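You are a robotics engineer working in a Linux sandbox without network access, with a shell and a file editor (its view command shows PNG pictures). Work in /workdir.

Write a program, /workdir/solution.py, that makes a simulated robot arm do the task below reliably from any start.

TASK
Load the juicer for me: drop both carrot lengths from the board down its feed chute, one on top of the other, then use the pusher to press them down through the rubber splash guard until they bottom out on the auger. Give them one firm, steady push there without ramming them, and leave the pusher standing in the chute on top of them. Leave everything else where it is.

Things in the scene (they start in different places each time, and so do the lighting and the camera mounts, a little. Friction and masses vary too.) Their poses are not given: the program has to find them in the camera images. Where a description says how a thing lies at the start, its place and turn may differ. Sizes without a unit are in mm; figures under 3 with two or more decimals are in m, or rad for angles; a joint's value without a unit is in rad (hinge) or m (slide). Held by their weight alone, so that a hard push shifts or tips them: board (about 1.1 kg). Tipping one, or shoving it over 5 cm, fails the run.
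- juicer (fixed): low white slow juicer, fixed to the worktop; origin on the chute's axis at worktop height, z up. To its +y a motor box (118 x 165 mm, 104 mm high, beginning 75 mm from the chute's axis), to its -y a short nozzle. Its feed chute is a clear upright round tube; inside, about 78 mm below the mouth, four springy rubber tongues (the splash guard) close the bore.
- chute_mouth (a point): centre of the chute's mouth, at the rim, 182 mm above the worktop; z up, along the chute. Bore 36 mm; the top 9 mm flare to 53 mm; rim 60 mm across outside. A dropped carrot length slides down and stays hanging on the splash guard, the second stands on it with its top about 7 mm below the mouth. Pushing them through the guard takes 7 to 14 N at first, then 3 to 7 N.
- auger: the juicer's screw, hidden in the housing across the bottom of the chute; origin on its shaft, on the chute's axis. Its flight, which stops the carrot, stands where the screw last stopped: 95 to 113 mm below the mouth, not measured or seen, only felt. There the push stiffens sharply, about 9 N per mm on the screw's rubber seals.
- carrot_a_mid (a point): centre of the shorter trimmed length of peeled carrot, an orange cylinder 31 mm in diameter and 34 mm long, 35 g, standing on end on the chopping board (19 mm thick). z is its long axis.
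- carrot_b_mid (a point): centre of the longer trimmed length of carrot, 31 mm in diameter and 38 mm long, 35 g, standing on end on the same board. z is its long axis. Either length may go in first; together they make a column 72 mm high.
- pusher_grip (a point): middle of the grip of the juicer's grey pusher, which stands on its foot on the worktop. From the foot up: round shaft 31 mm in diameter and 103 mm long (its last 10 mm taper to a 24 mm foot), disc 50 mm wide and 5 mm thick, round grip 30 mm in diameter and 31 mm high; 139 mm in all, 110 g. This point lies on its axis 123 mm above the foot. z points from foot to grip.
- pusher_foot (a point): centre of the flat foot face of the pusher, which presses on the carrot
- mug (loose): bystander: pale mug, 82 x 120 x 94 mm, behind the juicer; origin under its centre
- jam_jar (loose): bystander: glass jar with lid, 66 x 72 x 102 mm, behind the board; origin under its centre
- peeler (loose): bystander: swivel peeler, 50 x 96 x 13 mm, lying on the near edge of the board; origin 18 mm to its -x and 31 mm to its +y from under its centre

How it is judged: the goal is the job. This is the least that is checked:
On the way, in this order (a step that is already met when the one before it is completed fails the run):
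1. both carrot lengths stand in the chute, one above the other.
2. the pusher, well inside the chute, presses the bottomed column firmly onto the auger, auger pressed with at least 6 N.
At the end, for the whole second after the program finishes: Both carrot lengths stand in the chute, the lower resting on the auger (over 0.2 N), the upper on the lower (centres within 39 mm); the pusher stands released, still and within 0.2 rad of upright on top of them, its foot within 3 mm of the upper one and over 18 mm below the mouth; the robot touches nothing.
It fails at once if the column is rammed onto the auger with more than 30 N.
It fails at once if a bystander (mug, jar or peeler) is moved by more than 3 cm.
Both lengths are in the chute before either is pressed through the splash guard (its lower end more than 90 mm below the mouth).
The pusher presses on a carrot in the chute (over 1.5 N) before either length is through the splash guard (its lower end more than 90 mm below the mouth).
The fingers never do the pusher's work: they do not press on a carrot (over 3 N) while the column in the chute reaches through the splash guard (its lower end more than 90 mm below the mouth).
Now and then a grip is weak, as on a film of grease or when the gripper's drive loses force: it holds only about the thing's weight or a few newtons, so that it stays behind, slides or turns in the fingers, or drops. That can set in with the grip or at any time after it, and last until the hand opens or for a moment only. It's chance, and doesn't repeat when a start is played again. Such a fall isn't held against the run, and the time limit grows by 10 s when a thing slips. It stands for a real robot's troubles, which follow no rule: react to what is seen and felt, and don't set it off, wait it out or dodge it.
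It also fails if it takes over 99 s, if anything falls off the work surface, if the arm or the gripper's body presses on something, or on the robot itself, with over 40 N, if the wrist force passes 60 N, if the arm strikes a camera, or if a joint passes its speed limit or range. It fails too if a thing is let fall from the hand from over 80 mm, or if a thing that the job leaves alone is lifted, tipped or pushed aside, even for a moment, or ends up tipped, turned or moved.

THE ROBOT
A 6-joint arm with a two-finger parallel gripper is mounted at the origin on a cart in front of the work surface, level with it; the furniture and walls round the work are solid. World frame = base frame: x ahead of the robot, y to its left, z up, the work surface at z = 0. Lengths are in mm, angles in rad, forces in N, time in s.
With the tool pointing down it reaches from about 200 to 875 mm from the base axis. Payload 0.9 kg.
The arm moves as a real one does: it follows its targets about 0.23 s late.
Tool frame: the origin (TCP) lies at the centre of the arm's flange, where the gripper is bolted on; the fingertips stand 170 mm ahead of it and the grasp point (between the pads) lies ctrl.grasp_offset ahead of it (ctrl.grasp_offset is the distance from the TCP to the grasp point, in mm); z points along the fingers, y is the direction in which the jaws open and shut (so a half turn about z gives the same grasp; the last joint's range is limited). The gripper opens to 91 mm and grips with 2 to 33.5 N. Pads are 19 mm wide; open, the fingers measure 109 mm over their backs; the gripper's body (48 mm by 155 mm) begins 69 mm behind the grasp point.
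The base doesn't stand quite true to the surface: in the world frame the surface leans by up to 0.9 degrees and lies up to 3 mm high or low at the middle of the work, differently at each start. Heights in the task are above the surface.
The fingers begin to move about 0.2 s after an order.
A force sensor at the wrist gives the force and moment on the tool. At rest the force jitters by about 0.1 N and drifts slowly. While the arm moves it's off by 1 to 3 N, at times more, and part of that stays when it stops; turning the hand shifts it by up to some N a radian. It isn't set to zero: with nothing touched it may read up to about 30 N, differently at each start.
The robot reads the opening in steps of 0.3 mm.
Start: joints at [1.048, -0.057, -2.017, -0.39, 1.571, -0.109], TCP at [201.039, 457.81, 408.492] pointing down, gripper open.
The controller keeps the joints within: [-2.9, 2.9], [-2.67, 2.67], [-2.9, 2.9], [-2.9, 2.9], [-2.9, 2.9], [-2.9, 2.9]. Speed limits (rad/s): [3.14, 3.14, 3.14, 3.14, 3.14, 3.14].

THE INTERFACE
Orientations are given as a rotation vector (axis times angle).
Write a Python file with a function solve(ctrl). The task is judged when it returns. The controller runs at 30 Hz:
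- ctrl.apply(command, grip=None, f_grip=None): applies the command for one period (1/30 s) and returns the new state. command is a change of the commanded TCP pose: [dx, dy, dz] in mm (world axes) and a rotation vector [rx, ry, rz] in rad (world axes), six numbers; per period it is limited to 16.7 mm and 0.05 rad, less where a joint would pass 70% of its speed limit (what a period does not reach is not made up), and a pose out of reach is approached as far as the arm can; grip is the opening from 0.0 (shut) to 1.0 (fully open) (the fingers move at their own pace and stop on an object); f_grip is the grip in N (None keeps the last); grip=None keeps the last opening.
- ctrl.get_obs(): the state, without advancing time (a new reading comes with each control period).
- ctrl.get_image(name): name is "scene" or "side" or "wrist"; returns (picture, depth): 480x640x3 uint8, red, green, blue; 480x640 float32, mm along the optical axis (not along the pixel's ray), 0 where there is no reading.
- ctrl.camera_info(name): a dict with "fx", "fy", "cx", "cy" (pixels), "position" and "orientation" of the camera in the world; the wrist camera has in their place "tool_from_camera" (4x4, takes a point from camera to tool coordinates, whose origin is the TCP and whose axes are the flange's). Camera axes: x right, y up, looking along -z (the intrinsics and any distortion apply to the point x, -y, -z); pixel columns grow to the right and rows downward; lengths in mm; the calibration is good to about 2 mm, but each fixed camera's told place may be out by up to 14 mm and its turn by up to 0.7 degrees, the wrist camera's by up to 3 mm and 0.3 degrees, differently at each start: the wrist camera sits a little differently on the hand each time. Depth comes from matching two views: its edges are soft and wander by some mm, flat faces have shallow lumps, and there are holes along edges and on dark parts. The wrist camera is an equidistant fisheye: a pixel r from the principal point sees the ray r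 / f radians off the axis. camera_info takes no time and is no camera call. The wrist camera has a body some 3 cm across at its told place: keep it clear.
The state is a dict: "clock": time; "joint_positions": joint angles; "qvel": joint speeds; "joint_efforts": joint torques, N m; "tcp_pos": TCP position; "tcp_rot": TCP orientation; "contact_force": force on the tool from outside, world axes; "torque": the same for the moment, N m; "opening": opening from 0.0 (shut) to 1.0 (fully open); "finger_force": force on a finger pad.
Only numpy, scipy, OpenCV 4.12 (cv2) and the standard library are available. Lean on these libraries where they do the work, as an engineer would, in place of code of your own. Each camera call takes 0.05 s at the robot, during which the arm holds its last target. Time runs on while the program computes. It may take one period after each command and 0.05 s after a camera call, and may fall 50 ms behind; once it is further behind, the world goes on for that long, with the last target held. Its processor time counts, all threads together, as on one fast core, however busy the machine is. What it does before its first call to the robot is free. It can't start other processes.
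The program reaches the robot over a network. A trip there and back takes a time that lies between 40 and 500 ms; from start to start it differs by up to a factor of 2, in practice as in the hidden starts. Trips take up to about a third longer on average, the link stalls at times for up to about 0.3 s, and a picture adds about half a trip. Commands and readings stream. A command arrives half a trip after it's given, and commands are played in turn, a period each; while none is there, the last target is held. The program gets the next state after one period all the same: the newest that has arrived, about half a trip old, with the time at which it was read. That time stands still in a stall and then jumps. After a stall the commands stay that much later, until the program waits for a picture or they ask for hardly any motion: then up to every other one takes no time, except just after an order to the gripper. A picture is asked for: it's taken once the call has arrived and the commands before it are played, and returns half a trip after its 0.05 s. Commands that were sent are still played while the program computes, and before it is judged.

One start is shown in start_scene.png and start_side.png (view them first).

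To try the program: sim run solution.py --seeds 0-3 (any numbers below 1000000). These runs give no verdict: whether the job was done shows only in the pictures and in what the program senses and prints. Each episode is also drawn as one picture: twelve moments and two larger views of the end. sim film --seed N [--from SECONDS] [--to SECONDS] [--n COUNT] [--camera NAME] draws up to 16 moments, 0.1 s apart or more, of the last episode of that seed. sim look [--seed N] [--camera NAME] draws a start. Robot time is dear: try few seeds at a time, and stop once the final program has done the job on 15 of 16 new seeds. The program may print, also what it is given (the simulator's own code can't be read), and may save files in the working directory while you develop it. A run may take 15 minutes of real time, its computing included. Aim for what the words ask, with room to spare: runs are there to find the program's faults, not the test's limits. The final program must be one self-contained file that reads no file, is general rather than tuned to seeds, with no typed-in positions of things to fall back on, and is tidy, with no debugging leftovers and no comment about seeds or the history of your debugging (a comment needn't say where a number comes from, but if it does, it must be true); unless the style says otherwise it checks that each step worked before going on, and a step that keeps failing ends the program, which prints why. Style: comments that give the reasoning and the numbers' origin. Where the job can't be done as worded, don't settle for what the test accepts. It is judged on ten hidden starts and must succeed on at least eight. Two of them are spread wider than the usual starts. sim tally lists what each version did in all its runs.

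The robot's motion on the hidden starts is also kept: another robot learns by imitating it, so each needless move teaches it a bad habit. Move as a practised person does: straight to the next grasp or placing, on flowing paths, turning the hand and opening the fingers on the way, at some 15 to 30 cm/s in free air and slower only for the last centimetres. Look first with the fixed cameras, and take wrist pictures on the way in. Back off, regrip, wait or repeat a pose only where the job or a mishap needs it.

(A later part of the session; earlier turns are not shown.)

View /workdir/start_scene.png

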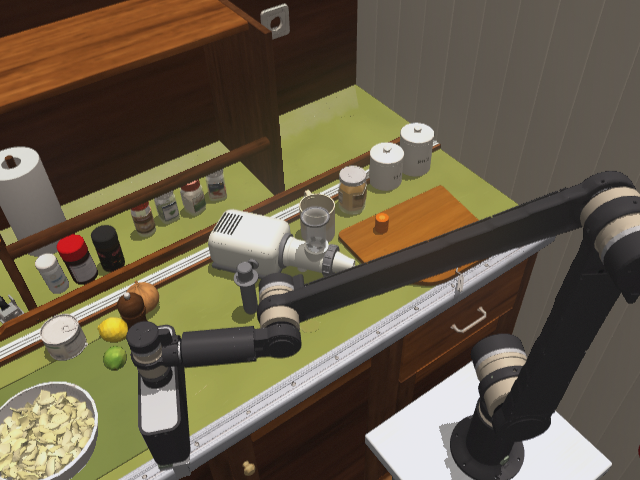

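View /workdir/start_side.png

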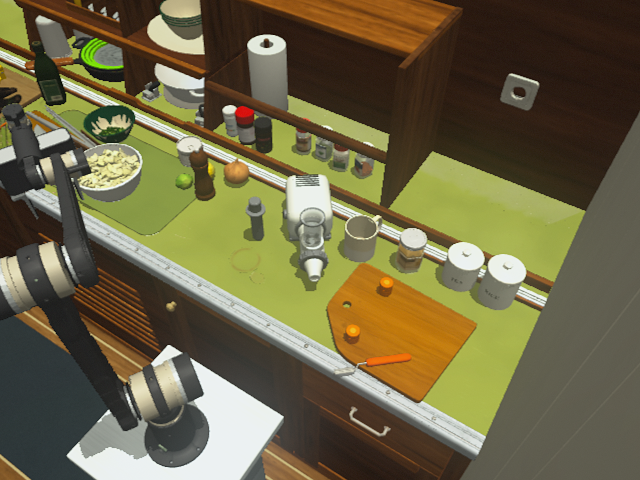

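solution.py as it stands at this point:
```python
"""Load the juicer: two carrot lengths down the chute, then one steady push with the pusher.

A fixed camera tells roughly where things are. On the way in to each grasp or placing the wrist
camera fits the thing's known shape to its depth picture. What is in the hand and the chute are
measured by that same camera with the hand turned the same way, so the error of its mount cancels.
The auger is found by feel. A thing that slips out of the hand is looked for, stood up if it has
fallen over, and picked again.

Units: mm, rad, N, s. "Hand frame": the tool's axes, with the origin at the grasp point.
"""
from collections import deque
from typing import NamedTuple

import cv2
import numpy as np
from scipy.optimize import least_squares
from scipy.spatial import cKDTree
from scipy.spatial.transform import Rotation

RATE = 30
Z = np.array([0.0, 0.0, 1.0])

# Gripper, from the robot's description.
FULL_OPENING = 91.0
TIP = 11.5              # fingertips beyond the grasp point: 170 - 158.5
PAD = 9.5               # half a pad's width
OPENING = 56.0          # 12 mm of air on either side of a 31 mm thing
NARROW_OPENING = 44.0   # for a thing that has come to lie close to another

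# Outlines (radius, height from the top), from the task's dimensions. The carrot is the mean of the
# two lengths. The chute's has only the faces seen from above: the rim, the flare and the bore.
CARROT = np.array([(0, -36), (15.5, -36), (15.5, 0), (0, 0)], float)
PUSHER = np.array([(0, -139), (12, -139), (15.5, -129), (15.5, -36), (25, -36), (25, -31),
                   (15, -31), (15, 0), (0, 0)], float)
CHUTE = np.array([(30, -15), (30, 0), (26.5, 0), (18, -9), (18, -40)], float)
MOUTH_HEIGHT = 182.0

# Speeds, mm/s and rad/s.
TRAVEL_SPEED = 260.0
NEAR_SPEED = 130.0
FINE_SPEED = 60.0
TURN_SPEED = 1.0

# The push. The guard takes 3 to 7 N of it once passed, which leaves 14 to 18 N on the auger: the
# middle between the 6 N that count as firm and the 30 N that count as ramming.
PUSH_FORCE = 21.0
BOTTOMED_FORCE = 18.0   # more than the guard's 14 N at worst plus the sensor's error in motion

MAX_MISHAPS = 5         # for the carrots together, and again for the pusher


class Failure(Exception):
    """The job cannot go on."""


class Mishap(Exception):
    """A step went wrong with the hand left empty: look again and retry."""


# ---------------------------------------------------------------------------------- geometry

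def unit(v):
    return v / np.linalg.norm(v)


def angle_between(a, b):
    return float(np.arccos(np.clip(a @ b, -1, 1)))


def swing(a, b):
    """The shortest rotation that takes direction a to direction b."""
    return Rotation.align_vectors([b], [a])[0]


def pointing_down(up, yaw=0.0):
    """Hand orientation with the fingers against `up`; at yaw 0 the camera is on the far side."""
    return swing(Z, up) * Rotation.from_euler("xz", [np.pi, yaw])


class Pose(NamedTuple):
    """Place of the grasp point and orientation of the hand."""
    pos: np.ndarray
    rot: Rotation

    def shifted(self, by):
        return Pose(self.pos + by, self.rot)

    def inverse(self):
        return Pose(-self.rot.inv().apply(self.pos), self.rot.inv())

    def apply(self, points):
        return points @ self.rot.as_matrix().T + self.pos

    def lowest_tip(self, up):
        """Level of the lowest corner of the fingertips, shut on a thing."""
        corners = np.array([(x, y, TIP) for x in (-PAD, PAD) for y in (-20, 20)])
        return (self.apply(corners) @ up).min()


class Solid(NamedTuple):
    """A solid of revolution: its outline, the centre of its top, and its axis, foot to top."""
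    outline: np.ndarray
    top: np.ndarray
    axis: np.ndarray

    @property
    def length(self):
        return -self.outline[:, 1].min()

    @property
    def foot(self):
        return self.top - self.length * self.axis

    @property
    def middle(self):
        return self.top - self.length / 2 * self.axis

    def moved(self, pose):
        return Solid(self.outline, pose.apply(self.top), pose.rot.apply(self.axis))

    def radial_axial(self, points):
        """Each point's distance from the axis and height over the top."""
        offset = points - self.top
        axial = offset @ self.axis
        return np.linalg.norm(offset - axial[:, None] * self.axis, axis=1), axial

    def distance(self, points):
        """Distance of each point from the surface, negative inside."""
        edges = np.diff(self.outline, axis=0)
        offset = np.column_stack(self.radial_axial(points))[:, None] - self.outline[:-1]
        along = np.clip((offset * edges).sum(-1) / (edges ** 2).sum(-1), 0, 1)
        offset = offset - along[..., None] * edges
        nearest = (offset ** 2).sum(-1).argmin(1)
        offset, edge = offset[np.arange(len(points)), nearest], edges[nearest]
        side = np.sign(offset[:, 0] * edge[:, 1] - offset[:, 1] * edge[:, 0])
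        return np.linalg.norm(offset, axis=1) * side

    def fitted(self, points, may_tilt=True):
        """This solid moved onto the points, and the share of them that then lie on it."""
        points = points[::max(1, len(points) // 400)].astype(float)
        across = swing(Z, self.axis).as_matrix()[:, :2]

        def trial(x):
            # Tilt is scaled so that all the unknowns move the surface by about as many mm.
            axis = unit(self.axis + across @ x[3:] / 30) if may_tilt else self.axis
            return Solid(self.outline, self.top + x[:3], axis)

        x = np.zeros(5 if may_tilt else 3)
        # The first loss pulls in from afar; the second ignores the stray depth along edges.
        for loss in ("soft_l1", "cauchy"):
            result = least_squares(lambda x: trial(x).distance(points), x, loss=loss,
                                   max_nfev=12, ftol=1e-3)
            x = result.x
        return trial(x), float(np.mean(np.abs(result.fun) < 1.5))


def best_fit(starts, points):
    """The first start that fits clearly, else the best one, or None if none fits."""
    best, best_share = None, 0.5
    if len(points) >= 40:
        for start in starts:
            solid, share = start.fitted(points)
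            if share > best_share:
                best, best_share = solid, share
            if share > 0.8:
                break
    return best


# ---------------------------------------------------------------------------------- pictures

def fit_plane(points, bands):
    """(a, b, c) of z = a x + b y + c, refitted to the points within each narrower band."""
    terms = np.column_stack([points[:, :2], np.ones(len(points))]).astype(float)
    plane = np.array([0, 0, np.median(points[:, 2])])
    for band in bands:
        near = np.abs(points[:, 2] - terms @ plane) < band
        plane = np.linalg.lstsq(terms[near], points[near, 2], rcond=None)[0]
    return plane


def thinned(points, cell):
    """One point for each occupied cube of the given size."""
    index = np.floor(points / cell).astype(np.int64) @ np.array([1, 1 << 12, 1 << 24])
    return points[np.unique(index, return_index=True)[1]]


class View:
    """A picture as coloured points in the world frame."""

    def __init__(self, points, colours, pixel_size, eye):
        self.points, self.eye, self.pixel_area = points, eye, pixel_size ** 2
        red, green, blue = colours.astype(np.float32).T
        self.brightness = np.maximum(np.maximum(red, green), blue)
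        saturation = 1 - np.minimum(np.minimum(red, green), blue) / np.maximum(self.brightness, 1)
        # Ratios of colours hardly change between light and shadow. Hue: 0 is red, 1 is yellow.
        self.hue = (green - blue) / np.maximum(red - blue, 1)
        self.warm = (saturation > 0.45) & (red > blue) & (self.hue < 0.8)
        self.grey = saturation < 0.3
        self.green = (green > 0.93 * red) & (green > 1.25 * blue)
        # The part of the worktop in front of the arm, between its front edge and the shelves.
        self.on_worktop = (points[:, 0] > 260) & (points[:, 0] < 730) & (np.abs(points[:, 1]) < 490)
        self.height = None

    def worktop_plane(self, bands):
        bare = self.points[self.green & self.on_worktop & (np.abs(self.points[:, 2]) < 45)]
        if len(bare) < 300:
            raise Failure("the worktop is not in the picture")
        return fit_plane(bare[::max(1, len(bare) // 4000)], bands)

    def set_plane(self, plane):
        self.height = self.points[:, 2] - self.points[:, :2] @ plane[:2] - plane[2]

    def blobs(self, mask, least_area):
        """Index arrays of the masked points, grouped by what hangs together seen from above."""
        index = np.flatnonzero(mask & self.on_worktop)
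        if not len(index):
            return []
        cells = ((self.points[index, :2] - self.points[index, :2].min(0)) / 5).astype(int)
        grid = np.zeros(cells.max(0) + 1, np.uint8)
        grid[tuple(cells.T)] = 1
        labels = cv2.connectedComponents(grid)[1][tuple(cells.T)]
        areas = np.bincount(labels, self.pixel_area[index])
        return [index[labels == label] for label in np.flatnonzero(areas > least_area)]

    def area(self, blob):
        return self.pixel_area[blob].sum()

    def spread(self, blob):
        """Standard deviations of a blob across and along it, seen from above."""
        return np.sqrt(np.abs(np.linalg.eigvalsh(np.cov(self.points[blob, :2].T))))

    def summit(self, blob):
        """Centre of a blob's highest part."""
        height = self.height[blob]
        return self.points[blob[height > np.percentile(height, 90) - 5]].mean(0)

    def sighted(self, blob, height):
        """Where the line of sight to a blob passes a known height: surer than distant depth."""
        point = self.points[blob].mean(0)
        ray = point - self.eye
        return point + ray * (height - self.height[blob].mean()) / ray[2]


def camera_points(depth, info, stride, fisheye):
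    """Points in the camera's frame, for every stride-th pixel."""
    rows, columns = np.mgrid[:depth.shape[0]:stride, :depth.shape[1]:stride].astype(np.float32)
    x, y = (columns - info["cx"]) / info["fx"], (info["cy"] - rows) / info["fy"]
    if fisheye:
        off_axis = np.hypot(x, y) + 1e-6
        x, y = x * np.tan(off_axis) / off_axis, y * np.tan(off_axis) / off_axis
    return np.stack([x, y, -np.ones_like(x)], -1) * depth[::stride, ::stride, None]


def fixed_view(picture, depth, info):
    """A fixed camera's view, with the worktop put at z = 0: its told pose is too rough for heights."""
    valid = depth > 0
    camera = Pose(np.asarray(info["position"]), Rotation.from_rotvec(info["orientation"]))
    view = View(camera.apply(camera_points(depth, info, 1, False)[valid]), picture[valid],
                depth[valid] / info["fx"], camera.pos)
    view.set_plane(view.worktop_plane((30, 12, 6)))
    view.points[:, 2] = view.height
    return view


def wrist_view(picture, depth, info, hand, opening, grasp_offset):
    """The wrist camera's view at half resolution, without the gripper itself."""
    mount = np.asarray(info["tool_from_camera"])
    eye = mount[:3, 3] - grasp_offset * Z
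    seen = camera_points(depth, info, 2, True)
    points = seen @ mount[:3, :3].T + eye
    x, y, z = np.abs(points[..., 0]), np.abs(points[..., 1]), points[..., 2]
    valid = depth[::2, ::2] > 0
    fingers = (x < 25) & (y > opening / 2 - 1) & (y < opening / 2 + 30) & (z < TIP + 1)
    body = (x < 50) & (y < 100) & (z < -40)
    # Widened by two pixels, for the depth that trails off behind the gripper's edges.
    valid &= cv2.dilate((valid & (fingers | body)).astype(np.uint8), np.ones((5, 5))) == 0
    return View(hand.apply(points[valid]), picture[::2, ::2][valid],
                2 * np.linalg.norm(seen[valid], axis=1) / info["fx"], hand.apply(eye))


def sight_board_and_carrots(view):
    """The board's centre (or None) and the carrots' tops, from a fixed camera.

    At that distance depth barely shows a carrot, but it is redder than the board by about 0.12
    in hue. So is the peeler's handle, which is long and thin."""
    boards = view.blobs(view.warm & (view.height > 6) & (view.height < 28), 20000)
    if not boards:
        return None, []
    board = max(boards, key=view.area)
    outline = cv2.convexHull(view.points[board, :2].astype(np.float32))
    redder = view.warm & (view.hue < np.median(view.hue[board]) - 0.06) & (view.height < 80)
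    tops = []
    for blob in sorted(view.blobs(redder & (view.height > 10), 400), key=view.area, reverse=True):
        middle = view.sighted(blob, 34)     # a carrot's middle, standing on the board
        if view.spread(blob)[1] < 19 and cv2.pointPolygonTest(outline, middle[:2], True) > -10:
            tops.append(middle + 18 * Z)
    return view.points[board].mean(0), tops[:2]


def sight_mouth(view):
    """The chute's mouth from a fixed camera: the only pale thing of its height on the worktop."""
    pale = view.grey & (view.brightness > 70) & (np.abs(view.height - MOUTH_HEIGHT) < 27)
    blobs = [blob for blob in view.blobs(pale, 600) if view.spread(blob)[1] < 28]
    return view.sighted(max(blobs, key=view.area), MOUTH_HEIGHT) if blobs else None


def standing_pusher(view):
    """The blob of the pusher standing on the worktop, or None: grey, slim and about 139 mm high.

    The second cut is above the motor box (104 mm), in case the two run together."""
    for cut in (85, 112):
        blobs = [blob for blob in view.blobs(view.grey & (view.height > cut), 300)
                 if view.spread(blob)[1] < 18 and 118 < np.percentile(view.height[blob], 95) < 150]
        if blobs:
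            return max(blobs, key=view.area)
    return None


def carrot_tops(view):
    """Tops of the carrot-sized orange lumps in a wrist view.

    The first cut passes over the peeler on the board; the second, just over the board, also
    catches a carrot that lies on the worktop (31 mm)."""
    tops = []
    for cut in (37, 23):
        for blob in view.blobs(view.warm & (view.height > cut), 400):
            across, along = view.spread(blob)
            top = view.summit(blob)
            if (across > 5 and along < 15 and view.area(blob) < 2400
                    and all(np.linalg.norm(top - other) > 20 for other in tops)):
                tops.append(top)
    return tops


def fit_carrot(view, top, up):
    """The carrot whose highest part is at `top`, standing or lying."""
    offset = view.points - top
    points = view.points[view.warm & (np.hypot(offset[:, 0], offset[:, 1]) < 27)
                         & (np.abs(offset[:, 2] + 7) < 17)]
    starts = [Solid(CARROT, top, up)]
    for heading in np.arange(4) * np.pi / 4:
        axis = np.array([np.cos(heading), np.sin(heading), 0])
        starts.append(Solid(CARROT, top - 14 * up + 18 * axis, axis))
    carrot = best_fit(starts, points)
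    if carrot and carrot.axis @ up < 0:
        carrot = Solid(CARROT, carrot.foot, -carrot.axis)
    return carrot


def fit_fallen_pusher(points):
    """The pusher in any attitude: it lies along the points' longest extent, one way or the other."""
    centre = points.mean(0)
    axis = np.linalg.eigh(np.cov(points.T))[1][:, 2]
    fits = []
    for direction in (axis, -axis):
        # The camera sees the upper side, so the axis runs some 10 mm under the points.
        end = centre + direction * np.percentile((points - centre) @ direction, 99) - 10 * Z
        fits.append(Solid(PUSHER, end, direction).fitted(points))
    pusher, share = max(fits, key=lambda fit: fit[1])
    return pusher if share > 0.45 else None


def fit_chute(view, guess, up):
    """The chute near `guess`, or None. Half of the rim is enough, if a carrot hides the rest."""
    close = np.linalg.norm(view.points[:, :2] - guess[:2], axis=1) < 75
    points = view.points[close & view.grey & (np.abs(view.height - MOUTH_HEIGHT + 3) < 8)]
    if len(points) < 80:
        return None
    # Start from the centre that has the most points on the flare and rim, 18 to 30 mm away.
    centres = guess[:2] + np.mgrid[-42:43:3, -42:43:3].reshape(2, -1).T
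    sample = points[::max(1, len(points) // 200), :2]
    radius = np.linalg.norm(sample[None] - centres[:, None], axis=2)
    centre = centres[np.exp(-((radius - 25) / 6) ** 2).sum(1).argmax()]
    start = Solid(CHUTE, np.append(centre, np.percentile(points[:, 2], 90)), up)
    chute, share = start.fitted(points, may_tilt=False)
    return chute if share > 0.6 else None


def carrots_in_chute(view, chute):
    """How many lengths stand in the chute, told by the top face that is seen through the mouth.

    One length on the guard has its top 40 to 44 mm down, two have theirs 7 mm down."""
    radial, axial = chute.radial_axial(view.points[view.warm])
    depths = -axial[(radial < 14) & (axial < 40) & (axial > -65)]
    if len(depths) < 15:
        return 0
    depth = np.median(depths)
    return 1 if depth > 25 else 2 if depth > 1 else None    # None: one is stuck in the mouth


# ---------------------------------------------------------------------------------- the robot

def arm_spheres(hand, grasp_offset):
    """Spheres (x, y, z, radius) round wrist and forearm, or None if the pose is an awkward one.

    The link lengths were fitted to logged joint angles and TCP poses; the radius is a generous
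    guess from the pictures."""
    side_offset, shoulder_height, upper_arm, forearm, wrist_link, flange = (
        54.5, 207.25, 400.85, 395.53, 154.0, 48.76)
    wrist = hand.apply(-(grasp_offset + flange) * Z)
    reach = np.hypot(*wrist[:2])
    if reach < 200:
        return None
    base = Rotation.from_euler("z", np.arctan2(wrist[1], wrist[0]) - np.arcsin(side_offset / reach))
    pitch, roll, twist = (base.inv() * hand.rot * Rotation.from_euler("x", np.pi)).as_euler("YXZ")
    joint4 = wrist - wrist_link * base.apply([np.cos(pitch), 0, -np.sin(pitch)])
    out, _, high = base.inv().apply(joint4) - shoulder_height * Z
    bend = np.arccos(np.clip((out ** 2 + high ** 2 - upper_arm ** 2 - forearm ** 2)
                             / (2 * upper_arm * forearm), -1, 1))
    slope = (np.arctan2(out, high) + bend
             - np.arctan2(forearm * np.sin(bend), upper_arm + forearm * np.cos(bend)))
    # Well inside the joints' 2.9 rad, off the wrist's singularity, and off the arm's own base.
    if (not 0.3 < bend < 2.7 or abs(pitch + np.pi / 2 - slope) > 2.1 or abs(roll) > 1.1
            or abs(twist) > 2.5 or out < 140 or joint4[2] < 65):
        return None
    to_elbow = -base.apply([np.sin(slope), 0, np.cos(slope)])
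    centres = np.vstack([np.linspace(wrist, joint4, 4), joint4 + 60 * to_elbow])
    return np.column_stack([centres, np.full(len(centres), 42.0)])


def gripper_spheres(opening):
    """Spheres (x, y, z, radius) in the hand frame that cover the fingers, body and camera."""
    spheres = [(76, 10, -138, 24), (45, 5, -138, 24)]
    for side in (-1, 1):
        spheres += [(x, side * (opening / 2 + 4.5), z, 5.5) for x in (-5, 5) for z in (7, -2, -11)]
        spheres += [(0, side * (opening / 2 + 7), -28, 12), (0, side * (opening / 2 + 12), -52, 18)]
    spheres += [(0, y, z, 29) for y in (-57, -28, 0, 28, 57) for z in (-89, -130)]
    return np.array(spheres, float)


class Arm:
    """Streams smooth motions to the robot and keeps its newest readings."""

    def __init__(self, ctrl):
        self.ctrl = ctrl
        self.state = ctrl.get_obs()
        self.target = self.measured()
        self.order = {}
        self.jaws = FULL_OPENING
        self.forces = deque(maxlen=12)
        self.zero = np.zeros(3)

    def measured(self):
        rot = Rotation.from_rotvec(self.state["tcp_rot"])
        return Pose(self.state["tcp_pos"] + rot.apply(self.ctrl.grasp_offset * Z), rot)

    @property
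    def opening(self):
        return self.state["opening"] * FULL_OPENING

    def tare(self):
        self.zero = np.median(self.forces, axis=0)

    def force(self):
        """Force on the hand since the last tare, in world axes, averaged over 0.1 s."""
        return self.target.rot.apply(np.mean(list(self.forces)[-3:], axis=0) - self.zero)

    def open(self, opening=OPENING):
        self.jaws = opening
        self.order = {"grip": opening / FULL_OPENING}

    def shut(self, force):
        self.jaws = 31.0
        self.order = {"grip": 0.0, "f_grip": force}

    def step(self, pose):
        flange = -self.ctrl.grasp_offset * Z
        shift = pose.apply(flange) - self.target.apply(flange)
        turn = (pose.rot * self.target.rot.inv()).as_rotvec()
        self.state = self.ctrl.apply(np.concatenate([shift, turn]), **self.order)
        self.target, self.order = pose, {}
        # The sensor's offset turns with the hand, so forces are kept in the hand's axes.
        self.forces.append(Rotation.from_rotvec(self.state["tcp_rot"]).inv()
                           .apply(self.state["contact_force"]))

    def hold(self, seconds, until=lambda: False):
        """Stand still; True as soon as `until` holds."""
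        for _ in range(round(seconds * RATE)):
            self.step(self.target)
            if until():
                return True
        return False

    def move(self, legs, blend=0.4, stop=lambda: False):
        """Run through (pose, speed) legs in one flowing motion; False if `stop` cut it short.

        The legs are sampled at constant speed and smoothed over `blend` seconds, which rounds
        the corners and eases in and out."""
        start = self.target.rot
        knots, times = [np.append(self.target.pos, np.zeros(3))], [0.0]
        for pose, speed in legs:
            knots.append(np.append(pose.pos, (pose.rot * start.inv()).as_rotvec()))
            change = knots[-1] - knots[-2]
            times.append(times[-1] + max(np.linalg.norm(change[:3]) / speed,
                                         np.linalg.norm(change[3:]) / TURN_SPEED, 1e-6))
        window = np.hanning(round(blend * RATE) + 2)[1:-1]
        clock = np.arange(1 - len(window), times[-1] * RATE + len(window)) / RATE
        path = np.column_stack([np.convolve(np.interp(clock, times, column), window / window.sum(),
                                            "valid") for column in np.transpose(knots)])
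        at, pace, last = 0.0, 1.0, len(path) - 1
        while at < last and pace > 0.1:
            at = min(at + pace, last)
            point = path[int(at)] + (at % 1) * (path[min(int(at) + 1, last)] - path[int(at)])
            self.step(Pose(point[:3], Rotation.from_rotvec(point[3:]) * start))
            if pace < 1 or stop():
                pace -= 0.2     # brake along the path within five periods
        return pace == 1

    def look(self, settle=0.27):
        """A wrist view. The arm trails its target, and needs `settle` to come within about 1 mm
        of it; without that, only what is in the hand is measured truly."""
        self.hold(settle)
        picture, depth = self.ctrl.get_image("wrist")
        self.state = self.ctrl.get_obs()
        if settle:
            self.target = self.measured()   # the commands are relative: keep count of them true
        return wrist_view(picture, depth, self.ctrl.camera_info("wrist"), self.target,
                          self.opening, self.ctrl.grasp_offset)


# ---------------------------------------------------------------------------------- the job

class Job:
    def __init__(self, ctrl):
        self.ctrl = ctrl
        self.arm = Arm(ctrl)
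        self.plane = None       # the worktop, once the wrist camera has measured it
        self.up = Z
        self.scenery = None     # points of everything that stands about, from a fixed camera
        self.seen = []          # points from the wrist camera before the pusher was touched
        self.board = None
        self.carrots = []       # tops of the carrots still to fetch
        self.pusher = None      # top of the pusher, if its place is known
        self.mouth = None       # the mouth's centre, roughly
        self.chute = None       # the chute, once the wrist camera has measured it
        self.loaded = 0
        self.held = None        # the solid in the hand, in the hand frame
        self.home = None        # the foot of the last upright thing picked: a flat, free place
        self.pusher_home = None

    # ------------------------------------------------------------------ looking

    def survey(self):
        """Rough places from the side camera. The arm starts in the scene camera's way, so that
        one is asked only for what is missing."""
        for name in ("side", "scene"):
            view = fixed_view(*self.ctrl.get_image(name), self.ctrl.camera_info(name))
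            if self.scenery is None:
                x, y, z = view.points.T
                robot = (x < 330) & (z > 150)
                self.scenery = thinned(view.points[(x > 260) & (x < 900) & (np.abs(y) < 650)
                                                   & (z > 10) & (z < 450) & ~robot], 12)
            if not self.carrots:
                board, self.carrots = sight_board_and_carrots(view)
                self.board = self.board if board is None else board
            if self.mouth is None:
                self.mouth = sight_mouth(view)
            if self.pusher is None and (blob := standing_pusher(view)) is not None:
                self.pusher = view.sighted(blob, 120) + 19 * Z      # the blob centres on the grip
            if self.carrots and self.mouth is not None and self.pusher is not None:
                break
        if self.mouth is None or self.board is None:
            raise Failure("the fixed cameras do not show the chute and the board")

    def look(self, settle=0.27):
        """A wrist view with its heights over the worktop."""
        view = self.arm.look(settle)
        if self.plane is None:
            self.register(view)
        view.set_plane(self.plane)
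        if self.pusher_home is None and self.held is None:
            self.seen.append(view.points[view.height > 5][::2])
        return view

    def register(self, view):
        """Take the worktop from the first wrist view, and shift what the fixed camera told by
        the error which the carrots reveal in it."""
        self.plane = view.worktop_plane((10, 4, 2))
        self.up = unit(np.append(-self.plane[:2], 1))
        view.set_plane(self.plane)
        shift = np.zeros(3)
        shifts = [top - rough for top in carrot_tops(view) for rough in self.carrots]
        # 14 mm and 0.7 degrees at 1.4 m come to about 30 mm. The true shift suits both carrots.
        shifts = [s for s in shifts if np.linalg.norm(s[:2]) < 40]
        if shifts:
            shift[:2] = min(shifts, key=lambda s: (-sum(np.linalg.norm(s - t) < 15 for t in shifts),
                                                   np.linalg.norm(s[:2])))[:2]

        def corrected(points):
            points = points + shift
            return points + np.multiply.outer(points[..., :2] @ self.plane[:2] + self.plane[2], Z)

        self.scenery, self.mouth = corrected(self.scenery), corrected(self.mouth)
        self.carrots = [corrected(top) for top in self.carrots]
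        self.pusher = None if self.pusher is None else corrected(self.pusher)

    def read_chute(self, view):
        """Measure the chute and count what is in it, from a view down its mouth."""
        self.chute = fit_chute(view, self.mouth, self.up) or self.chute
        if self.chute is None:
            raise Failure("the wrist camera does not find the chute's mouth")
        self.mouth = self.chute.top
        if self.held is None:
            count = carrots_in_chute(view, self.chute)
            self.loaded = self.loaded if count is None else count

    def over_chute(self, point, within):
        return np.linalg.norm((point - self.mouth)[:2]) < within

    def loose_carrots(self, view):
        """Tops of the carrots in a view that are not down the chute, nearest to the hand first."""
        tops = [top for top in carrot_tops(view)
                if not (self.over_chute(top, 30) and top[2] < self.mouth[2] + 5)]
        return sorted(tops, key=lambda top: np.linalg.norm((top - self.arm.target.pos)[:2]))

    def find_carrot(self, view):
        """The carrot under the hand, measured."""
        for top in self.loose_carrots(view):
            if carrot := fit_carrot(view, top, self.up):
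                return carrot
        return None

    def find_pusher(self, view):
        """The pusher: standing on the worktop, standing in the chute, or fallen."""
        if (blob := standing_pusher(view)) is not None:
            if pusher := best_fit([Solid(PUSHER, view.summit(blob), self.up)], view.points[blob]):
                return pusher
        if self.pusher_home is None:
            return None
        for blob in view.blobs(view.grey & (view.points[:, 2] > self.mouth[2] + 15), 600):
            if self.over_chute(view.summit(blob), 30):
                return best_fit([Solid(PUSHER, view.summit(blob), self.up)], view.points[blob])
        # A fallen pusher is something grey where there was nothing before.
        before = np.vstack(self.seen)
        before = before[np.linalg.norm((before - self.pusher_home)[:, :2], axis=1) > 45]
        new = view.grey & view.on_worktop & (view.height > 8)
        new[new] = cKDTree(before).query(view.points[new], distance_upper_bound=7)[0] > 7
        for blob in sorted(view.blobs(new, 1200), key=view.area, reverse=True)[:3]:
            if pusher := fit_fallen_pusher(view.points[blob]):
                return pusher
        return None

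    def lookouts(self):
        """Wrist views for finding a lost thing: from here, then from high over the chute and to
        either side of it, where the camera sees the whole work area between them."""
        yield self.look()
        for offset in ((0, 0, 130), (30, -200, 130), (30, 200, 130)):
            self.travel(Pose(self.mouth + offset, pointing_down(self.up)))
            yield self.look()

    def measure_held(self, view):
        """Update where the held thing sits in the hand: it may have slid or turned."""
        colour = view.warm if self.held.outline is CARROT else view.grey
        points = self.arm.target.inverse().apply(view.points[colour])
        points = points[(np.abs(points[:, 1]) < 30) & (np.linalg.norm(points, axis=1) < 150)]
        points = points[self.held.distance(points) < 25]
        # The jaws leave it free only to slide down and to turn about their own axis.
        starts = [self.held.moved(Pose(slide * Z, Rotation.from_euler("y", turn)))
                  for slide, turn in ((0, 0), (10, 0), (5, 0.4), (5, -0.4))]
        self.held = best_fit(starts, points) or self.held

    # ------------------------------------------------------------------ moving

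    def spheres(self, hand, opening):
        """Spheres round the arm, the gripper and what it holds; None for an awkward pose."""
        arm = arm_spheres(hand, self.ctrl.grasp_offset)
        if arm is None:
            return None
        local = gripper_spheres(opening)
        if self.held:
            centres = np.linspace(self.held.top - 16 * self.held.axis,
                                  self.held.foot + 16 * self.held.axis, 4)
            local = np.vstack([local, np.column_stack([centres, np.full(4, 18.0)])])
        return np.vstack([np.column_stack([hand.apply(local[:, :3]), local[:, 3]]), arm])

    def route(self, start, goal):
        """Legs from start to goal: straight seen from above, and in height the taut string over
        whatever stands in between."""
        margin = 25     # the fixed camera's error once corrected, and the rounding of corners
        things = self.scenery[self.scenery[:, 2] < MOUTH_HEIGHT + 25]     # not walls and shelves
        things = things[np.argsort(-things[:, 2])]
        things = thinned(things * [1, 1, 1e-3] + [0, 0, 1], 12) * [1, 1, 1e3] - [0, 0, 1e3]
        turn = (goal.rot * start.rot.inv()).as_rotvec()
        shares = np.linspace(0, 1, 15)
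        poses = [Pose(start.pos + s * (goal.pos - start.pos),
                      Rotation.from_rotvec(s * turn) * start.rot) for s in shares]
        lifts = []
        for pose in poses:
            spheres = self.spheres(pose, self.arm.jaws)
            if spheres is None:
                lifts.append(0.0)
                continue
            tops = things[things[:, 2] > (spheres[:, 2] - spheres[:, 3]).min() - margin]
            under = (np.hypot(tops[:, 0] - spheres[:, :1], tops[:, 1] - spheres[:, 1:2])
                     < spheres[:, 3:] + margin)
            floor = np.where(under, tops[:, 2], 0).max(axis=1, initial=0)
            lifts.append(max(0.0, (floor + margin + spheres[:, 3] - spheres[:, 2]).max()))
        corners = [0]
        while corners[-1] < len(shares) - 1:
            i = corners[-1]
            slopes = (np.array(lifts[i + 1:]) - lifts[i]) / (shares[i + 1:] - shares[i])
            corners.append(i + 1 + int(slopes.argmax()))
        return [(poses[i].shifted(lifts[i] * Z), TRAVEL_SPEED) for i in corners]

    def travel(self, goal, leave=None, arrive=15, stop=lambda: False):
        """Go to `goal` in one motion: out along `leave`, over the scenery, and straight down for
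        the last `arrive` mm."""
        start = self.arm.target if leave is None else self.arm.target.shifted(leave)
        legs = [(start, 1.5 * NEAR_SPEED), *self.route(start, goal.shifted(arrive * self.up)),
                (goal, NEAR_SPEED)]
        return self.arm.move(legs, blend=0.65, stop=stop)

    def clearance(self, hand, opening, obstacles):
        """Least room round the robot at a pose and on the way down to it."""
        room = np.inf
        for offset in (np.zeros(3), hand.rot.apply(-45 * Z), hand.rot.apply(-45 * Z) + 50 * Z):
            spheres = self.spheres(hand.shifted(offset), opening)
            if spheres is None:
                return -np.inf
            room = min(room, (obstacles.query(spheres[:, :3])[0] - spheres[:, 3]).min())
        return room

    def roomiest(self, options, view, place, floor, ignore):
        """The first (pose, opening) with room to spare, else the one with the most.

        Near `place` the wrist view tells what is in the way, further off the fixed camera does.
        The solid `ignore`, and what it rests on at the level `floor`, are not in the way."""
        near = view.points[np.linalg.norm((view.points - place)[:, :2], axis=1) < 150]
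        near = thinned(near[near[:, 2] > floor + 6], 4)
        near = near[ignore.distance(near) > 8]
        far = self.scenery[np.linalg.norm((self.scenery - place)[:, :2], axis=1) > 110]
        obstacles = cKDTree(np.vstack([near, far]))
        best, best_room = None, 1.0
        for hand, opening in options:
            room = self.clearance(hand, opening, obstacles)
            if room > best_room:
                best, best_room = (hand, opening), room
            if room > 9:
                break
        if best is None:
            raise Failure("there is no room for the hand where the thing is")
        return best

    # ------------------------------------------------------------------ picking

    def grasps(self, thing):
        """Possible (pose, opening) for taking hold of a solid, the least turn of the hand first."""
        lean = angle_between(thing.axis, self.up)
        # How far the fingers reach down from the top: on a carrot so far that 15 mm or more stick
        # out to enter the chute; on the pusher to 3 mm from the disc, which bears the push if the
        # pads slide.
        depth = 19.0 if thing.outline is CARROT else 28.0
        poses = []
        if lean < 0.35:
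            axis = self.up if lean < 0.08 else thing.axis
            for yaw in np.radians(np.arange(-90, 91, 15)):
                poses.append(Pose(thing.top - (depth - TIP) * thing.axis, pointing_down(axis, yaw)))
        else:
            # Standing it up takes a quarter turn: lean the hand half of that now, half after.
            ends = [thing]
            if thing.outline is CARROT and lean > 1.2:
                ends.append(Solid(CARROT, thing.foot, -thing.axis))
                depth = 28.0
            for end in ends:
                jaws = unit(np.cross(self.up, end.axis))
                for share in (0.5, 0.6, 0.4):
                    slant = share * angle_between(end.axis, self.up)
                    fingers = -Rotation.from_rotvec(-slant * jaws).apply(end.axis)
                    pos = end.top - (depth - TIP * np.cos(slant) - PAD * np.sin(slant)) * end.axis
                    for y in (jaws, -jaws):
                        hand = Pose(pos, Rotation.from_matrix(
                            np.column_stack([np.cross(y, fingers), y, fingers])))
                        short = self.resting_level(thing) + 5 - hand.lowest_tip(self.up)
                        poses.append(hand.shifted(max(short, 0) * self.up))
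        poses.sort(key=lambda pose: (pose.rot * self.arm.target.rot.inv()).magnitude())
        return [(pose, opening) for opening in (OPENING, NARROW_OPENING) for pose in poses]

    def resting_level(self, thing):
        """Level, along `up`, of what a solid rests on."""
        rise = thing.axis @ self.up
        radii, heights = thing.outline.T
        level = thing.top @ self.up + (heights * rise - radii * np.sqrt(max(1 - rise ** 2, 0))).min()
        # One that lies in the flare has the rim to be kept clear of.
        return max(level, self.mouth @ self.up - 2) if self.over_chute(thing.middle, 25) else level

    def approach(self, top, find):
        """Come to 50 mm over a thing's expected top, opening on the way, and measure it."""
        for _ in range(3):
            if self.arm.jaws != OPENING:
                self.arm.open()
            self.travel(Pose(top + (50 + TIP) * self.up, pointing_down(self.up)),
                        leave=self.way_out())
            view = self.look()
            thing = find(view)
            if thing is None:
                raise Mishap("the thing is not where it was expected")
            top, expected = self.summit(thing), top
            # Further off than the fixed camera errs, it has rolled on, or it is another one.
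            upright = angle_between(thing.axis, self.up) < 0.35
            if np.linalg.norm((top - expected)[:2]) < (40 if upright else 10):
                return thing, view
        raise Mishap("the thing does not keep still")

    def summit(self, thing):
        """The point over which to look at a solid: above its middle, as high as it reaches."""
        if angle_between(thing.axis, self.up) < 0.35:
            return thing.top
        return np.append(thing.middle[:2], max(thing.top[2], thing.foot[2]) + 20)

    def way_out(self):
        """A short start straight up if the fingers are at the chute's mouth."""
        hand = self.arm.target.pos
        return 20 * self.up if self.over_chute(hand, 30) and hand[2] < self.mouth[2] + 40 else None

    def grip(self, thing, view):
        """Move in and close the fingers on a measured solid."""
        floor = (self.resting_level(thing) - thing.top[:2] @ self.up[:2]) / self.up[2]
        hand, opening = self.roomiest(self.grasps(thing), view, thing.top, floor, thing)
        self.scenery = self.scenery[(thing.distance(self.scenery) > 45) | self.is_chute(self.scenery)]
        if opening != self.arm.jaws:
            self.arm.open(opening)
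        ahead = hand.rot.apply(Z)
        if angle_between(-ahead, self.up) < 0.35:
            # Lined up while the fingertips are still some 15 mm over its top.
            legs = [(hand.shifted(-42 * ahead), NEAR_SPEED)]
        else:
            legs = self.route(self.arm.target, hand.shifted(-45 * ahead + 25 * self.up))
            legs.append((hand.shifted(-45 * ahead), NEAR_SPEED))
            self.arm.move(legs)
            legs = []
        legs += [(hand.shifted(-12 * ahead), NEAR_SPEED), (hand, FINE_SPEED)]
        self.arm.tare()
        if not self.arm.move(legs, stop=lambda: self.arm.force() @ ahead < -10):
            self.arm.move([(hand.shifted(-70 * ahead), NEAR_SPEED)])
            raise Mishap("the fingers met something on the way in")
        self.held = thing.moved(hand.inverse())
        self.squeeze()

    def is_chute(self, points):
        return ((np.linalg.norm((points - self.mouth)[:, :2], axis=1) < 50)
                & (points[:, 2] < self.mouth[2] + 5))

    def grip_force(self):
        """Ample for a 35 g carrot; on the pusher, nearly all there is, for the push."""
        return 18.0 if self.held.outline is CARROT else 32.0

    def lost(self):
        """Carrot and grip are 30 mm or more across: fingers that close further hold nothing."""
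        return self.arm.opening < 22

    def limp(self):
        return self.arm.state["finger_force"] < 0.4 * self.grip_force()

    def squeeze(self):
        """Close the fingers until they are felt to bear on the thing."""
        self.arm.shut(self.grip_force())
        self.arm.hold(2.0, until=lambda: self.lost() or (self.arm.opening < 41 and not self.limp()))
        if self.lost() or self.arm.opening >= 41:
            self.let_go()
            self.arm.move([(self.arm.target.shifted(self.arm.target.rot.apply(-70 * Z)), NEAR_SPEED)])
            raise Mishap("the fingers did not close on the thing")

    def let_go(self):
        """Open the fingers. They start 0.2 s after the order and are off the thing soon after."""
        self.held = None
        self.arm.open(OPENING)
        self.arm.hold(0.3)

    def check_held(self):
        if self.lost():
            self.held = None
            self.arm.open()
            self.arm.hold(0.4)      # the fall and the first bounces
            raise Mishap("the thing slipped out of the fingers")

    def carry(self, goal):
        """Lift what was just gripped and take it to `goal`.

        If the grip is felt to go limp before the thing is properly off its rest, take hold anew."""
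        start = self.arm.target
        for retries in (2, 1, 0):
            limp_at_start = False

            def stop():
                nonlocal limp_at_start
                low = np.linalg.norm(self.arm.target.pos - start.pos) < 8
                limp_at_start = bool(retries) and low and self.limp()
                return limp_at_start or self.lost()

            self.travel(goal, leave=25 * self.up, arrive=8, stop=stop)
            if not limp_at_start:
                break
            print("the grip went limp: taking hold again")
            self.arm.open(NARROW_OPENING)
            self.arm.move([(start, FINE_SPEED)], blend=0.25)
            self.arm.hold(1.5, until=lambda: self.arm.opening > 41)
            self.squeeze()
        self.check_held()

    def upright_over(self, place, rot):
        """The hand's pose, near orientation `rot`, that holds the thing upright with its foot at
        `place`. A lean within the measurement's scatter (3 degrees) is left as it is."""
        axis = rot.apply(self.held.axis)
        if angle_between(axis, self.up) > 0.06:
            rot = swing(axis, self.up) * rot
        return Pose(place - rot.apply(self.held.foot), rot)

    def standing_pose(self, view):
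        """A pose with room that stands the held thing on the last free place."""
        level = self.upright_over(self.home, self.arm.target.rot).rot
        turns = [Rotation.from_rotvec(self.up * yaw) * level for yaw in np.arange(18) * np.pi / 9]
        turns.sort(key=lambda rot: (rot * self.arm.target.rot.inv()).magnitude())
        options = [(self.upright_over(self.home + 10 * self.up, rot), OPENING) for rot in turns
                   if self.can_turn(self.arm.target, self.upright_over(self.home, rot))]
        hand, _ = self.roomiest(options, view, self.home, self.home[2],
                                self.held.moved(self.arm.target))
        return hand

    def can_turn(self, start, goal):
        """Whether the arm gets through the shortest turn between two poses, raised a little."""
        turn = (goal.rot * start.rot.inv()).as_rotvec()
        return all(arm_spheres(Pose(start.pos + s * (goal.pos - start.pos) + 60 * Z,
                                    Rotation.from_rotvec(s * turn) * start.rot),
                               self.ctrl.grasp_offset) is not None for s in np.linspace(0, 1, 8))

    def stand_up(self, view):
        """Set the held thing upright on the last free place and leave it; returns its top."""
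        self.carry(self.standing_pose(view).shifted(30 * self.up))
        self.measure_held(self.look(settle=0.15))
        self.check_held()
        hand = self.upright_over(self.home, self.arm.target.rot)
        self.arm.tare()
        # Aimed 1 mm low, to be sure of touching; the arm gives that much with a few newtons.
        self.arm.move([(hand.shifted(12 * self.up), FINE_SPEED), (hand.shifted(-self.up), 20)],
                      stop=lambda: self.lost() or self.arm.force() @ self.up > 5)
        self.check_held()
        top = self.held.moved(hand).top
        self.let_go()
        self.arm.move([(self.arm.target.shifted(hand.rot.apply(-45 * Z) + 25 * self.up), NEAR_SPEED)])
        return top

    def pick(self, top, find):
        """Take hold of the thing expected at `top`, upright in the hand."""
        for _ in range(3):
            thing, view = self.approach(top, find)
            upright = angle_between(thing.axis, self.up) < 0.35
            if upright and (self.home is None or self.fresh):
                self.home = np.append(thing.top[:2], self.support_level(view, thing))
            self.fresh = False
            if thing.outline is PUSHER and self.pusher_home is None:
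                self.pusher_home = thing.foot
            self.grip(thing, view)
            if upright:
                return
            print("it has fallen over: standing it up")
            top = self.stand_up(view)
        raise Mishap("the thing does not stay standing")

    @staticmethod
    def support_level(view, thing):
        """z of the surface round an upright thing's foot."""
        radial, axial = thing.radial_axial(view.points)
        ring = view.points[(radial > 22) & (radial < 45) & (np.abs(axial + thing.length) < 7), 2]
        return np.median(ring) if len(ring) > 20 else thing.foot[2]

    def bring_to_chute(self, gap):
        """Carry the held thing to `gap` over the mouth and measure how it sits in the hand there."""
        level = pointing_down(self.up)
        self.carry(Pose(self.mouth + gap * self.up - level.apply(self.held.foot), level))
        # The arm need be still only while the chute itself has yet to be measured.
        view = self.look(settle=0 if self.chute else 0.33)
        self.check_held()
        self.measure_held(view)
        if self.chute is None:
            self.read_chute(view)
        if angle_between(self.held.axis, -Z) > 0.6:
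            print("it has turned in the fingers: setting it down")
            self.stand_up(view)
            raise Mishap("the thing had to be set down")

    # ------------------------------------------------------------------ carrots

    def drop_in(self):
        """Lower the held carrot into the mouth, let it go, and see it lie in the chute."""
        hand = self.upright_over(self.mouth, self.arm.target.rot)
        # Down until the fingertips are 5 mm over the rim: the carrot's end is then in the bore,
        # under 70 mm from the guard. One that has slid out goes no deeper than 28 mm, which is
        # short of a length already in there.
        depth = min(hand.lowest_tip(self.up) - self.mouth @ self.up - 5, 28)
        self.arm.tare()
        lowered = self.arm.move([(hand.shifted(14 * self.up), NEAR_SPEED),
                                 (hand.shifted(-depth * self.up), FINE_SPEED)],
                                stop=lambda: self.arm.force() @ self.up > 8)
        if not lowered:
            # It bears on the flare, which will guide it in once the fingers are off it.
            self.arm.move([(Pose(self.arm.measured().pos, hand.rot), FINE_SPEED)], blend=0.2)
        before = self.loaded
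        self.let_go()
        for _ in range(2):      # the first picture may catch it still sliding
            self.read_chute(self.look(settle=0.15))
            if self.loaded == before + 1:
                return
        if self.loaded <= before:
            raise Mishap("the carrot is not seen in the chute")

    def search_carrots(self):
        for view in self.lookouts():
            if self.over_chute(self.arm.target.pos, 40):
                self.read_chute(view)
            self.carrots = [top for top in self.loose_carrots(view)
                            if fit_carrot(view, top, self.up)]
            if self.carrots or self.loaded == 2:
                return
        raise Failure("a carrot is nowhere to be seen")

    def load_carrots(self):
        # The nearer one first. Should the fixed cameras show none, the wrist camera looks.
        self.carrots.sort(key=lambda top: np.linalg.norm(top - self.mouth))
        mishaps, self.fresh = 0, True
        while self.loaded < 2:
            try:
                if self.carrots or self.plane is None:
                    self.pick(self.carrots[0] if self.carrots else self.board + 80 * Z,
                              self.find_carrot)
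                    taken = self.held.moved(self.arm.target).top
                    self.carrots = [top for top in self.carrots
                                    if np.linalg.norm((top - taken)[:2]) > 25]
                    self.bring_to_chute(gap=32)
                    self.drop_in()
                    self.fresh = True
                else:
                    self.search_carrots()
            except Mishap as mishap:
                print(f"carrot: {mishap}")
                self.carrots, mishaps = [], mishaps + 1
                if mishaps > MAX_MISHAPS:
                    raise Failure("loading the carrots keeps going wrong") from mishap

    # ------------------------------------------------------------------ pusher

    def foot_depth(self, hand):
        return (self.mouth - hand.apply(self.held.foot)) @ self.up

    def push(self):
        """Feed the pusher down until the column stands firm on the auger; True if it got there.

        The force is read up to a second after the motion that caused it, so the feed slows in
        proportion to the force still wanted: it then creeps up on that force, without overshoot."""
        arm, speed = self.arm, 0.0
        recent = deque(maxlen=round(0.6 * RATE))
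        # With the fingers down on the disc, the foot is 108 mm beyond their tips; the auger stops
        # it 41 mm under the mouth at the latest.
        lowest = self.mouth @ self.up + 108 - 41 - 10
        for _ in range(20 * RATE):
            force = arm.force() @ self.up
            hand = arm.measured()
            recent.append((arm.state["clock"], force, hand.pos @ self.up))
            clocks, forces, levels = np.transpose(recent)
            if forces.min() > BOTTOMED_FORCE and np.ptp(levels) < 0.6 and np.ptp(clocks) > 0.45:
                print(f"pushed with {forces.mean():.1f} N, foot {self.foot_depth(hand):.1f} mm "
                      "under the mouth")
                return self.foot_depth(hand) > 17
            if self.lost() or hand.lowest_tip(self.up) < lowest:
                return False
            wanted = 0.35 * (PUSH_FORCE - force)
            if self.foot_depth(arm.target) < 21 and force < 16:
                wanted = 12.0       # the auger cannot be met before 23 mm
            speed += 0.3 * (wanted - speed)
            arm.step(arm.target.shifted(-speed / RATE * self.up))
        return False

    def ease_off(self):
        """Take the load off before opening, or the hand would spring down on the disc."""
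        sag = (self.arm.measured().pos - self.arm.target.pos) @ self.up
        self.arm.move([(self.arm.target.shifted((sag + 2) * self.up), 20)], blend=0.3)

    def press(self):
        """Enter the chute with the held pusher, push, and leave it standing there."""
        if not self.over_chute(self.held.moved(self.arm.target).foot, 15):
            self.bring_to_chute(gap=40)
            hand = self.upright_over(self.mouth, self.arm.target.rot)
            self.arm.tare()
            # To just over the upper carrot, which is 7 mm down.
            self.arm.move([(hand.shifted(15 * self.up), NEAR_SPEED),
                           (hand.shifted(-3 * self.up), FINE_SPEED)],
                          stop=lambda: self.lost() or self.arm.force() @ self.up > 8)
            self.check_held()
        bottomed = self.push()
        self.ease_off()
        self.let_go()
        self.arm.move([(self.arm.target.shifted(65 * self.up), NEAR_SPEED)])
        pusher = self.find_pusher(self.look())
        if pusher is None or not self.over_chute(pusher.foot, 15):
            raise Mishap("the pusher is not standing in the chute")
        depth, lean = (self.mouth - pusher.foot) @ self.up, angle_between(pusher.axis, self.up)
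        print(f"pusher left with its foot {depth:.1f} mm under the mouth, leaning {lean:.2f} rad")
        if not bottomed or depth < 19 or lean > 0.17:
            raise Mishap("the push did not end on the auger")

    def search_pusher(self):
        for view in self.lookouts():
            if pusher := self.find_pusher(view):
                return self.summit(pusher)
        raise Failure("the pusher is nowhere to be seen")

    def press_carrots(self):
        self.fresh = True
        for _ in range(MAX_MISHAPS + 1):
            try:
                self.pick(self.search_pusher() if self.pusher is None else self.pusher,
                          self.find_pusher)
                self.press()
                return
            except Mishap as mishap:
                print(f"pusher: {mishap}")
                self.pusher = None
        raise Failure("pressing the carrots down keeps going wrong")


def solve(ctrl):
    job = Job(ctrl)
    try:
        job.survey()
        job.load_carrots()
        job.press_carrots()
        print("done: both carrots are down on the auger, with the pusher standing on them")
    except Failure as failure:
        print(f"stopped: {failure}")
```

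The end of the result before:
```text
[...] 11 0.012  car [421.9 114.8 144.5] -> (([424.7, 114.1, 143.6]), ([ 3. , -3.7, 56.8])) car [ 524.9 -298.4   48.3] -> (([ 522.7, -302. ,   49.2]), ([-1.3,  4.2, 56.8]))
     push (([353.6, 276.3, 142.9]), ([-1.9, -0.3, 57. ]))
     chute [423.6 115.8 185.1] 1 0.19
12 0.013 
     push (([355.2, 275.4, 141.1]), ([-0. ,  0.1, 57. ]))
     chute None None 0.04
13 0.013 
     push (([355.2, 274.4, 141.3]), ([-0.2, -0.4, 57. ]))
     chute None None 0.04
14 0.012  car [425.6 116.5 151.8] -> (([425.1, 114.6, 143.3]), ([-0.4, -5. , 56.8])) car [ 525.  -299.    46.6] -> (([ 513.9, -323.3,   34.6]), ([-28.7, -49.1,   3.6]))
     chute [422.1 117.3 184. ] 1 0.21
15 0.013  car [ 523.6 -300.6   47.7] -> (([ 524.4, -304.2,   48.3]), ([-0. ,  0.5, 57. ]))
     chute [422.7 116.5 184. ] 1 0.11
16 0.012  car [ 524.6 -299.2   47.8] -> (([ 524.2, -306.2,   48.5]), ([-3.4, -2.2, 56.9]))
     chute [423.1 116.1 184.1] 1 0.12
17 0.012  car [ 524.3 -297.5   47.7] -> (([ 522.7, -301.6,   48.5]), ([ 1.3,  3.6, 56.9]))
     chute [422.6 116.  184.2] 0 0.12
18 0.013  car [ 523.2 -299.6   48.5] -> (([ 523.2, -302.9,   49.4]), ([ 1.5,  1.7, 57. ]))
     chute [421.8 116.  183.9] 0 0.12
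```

```bash
cd /workdir; cat > ed.py <<'E'
def edit(pairs,f='solution.py'):
    s=open(f).read()
    for a,b in pairs:
        assert s.count(a)==1,(s.count(a),a)
        s=s.replace(a,b)
    open(f,'w').write(s)
E
python3 - <<'E'
from ed import edit
edit([
('''                 if view.spread(blob)[1] < 18 and 118 < np.percentile(view.height[blob], 95) < 150]
''','''                 if view.spread(blob)[1] < 18 and 118 < np.percentile(view.height[blob], 95) < 150
                 and np.median(view.brightness[blob]) < 195]    # not the lid of a white canister
'''),
('''        things = things[np.argsort(-things[:, 2])]
        things = thinned(things * [1, 1, 1e-3] + [0, 0, 1], 12) * [1, 1, 1e3] - [0, 0, 1e3]
''',''),
('''                    and all(np.linalg.norm(top - other) > 20 for other in tops)):''','''                    and np.percentile(view.brightness[blob], 75) > 80   # not dark wood
                    and all(np.linalg.norm(top - other) > 20 for other in tops)):'''),
('''        tops = [top for top in carrot_tops(view)
                if not (self.over_chute(top, 30) and top[2] < self.mouth[2] + 5)]
''','''        tops = [top for top in carrot_tops(view)
                if not (self.over_chute(top, 30) and top[2] < self.mouth[2] + 5)
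                # Higher than on the board it can only lie on the juicer, which is 240 mm long.
                and (top[2] < 75 or self.over_chute(top, 240))]
'''),
('''        self.scenery = self.scenery[(thing.distance(self.scenery) > 45) | self.is_chute(self.scenery)]
''',''),
('''    def is_chute(self, points):
        return ((np.linalg.norm((points - self.mouth)[:, :2], axis=1) < 50)
                & (points[:, 2] < self.mouth[2] + 5))

''',''),
('''            if upright and (self.home is None or self.fresh):
                self.home = np.append(thing.top[:2], self.support_level(view, thing))
            self.fresh = False
''','''            if self.home is None or (upright and thing.foot[2] < 35):
                self.vacate(thing, view)
'''),
('''    @staticmethod
    def support_level(view, thing):
        """z of the surface round an upright thing's foot."""
''','''    def vacate(self, thing, view):
        """Note the place where a thing stands on the board or worktop as flat and free."""
'''),
('''        return np.median(ring) if len(ring) > 20 else thing.foot[2]
''','''        self.home = np.append(thing.foot[:2], np.median(ring) if len(ring) > 20 else thing.foot[2])
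        beside = np.linalg.norm((self.scenery - self.home)[:, :2], axis=1) < 45
        self.scenery = self.scenery[~(beside & (self.scenery[:, 2] > self.home[2] + 5)
                                      & (self.scenery[:, 2] < thing.top[2] + 15))]
'''),
('mishaps, self.fresh = 0, True','mishaps = 0'),
('''                    self.fresh = True
                else''','''                else'''),
('''        self.fresh = True
        for _''','''        for _'''),
])
E
cat > mk.py <<'E'
import sys
# dev wrapper: solution + recorder (+ optional forced drop: a brief opening of the fingers)
tag=sys.argv[1];drop=sys.argv[2] if len(sys.argv)>2 else 'None'
src=open('solution.py').read()+'\n'+open('rec.py').read()+'''
_solve=solve
DROP=%s
import builtins
class Faulty(Rec):
    n=0;since=None;plan=None;wait=0;f=None
    def apply(s,cmd,grip=None,f_grip=None):
        if grip==0.0: s.n+=1;s.since=0;s.z=0;s.f=f_grip
        elif grip is not None: s.since=None;s.wait=0
        if s.since is not None and DROP:
            s.z+=np.linalg.norm(cmd[:3])
            if s.n in DROP and s.z>DROP[s.n]:
                s.since=None;s.wait=7;grip=.42;print('  [forced drop]')
        if s.wait:
            s.wait-=1
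            if not s.wait: grip=0.0
        return Rec.apply(s,cmd,grip,f_grip)
def solve(c0):
    global print
    c=Faulty(c0)
    print=lambda *a:builtins.print('%%.1f'%%c0.get_obs()['clock'],*a)
    try: _solve(c)
    finally: c.save('%s')
'''%(drop,tag)
open('dev.py','w').write(src)
E
python3 mk.py b; sim run dev.py --seeds 0-2
```

```text
seed 0: ran (24.29 s, 0.25 s of it while the program computed)
  peaks (forces smoothed over 0.04 s; joint_speed as a share of its limit): {'wrist_N': 1.7, 'joint_speed': 0.4}
  printed:
    22.9 stopped: there is no room for the hand where the thing is
    22.9 saved /workdir/data/b_220807586.pkl
seed 1: ran (15.89 s, 0.2 s of it while the program computed)
  peaks (forces smoothed over 0.04 s; joint_speed as a share of its limit): {'wrist_N': 1.48, 'joint_speed': 0.33}
  printed:
    14.5 stopped: there is no room for the hand where the thing is
    14.5 saved /workdir/data/b_220794321.pkl
seed 2: ran (39.66 s, 0.31 s of it while the program computed)
  peaks (forces smoothed over 0.04 s; joint_speed as a share of its limit): {'wrist_N': 18.65, 'joint_speed': 0.23}
  printed:
    35.4 pushed with 18.7 N, foot 32.4 mm under the mouth
    38.2 pusher left with its foot 30.5 mm under the mouth, leaning 0.02 rad
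    38.2 done: both carrots are down on the auger, with the pusher standing on them
    38.2 saved /workdir/data/b_220851662.pkl
seed 0 drawn, picture: /workdir/pics/film_13_0.png
seed 1 drawn, picture: /workdir/pics/film_13_1.png
seed 2 drawn, picture: /workdir/pics/film_13_2.png
3 run
```

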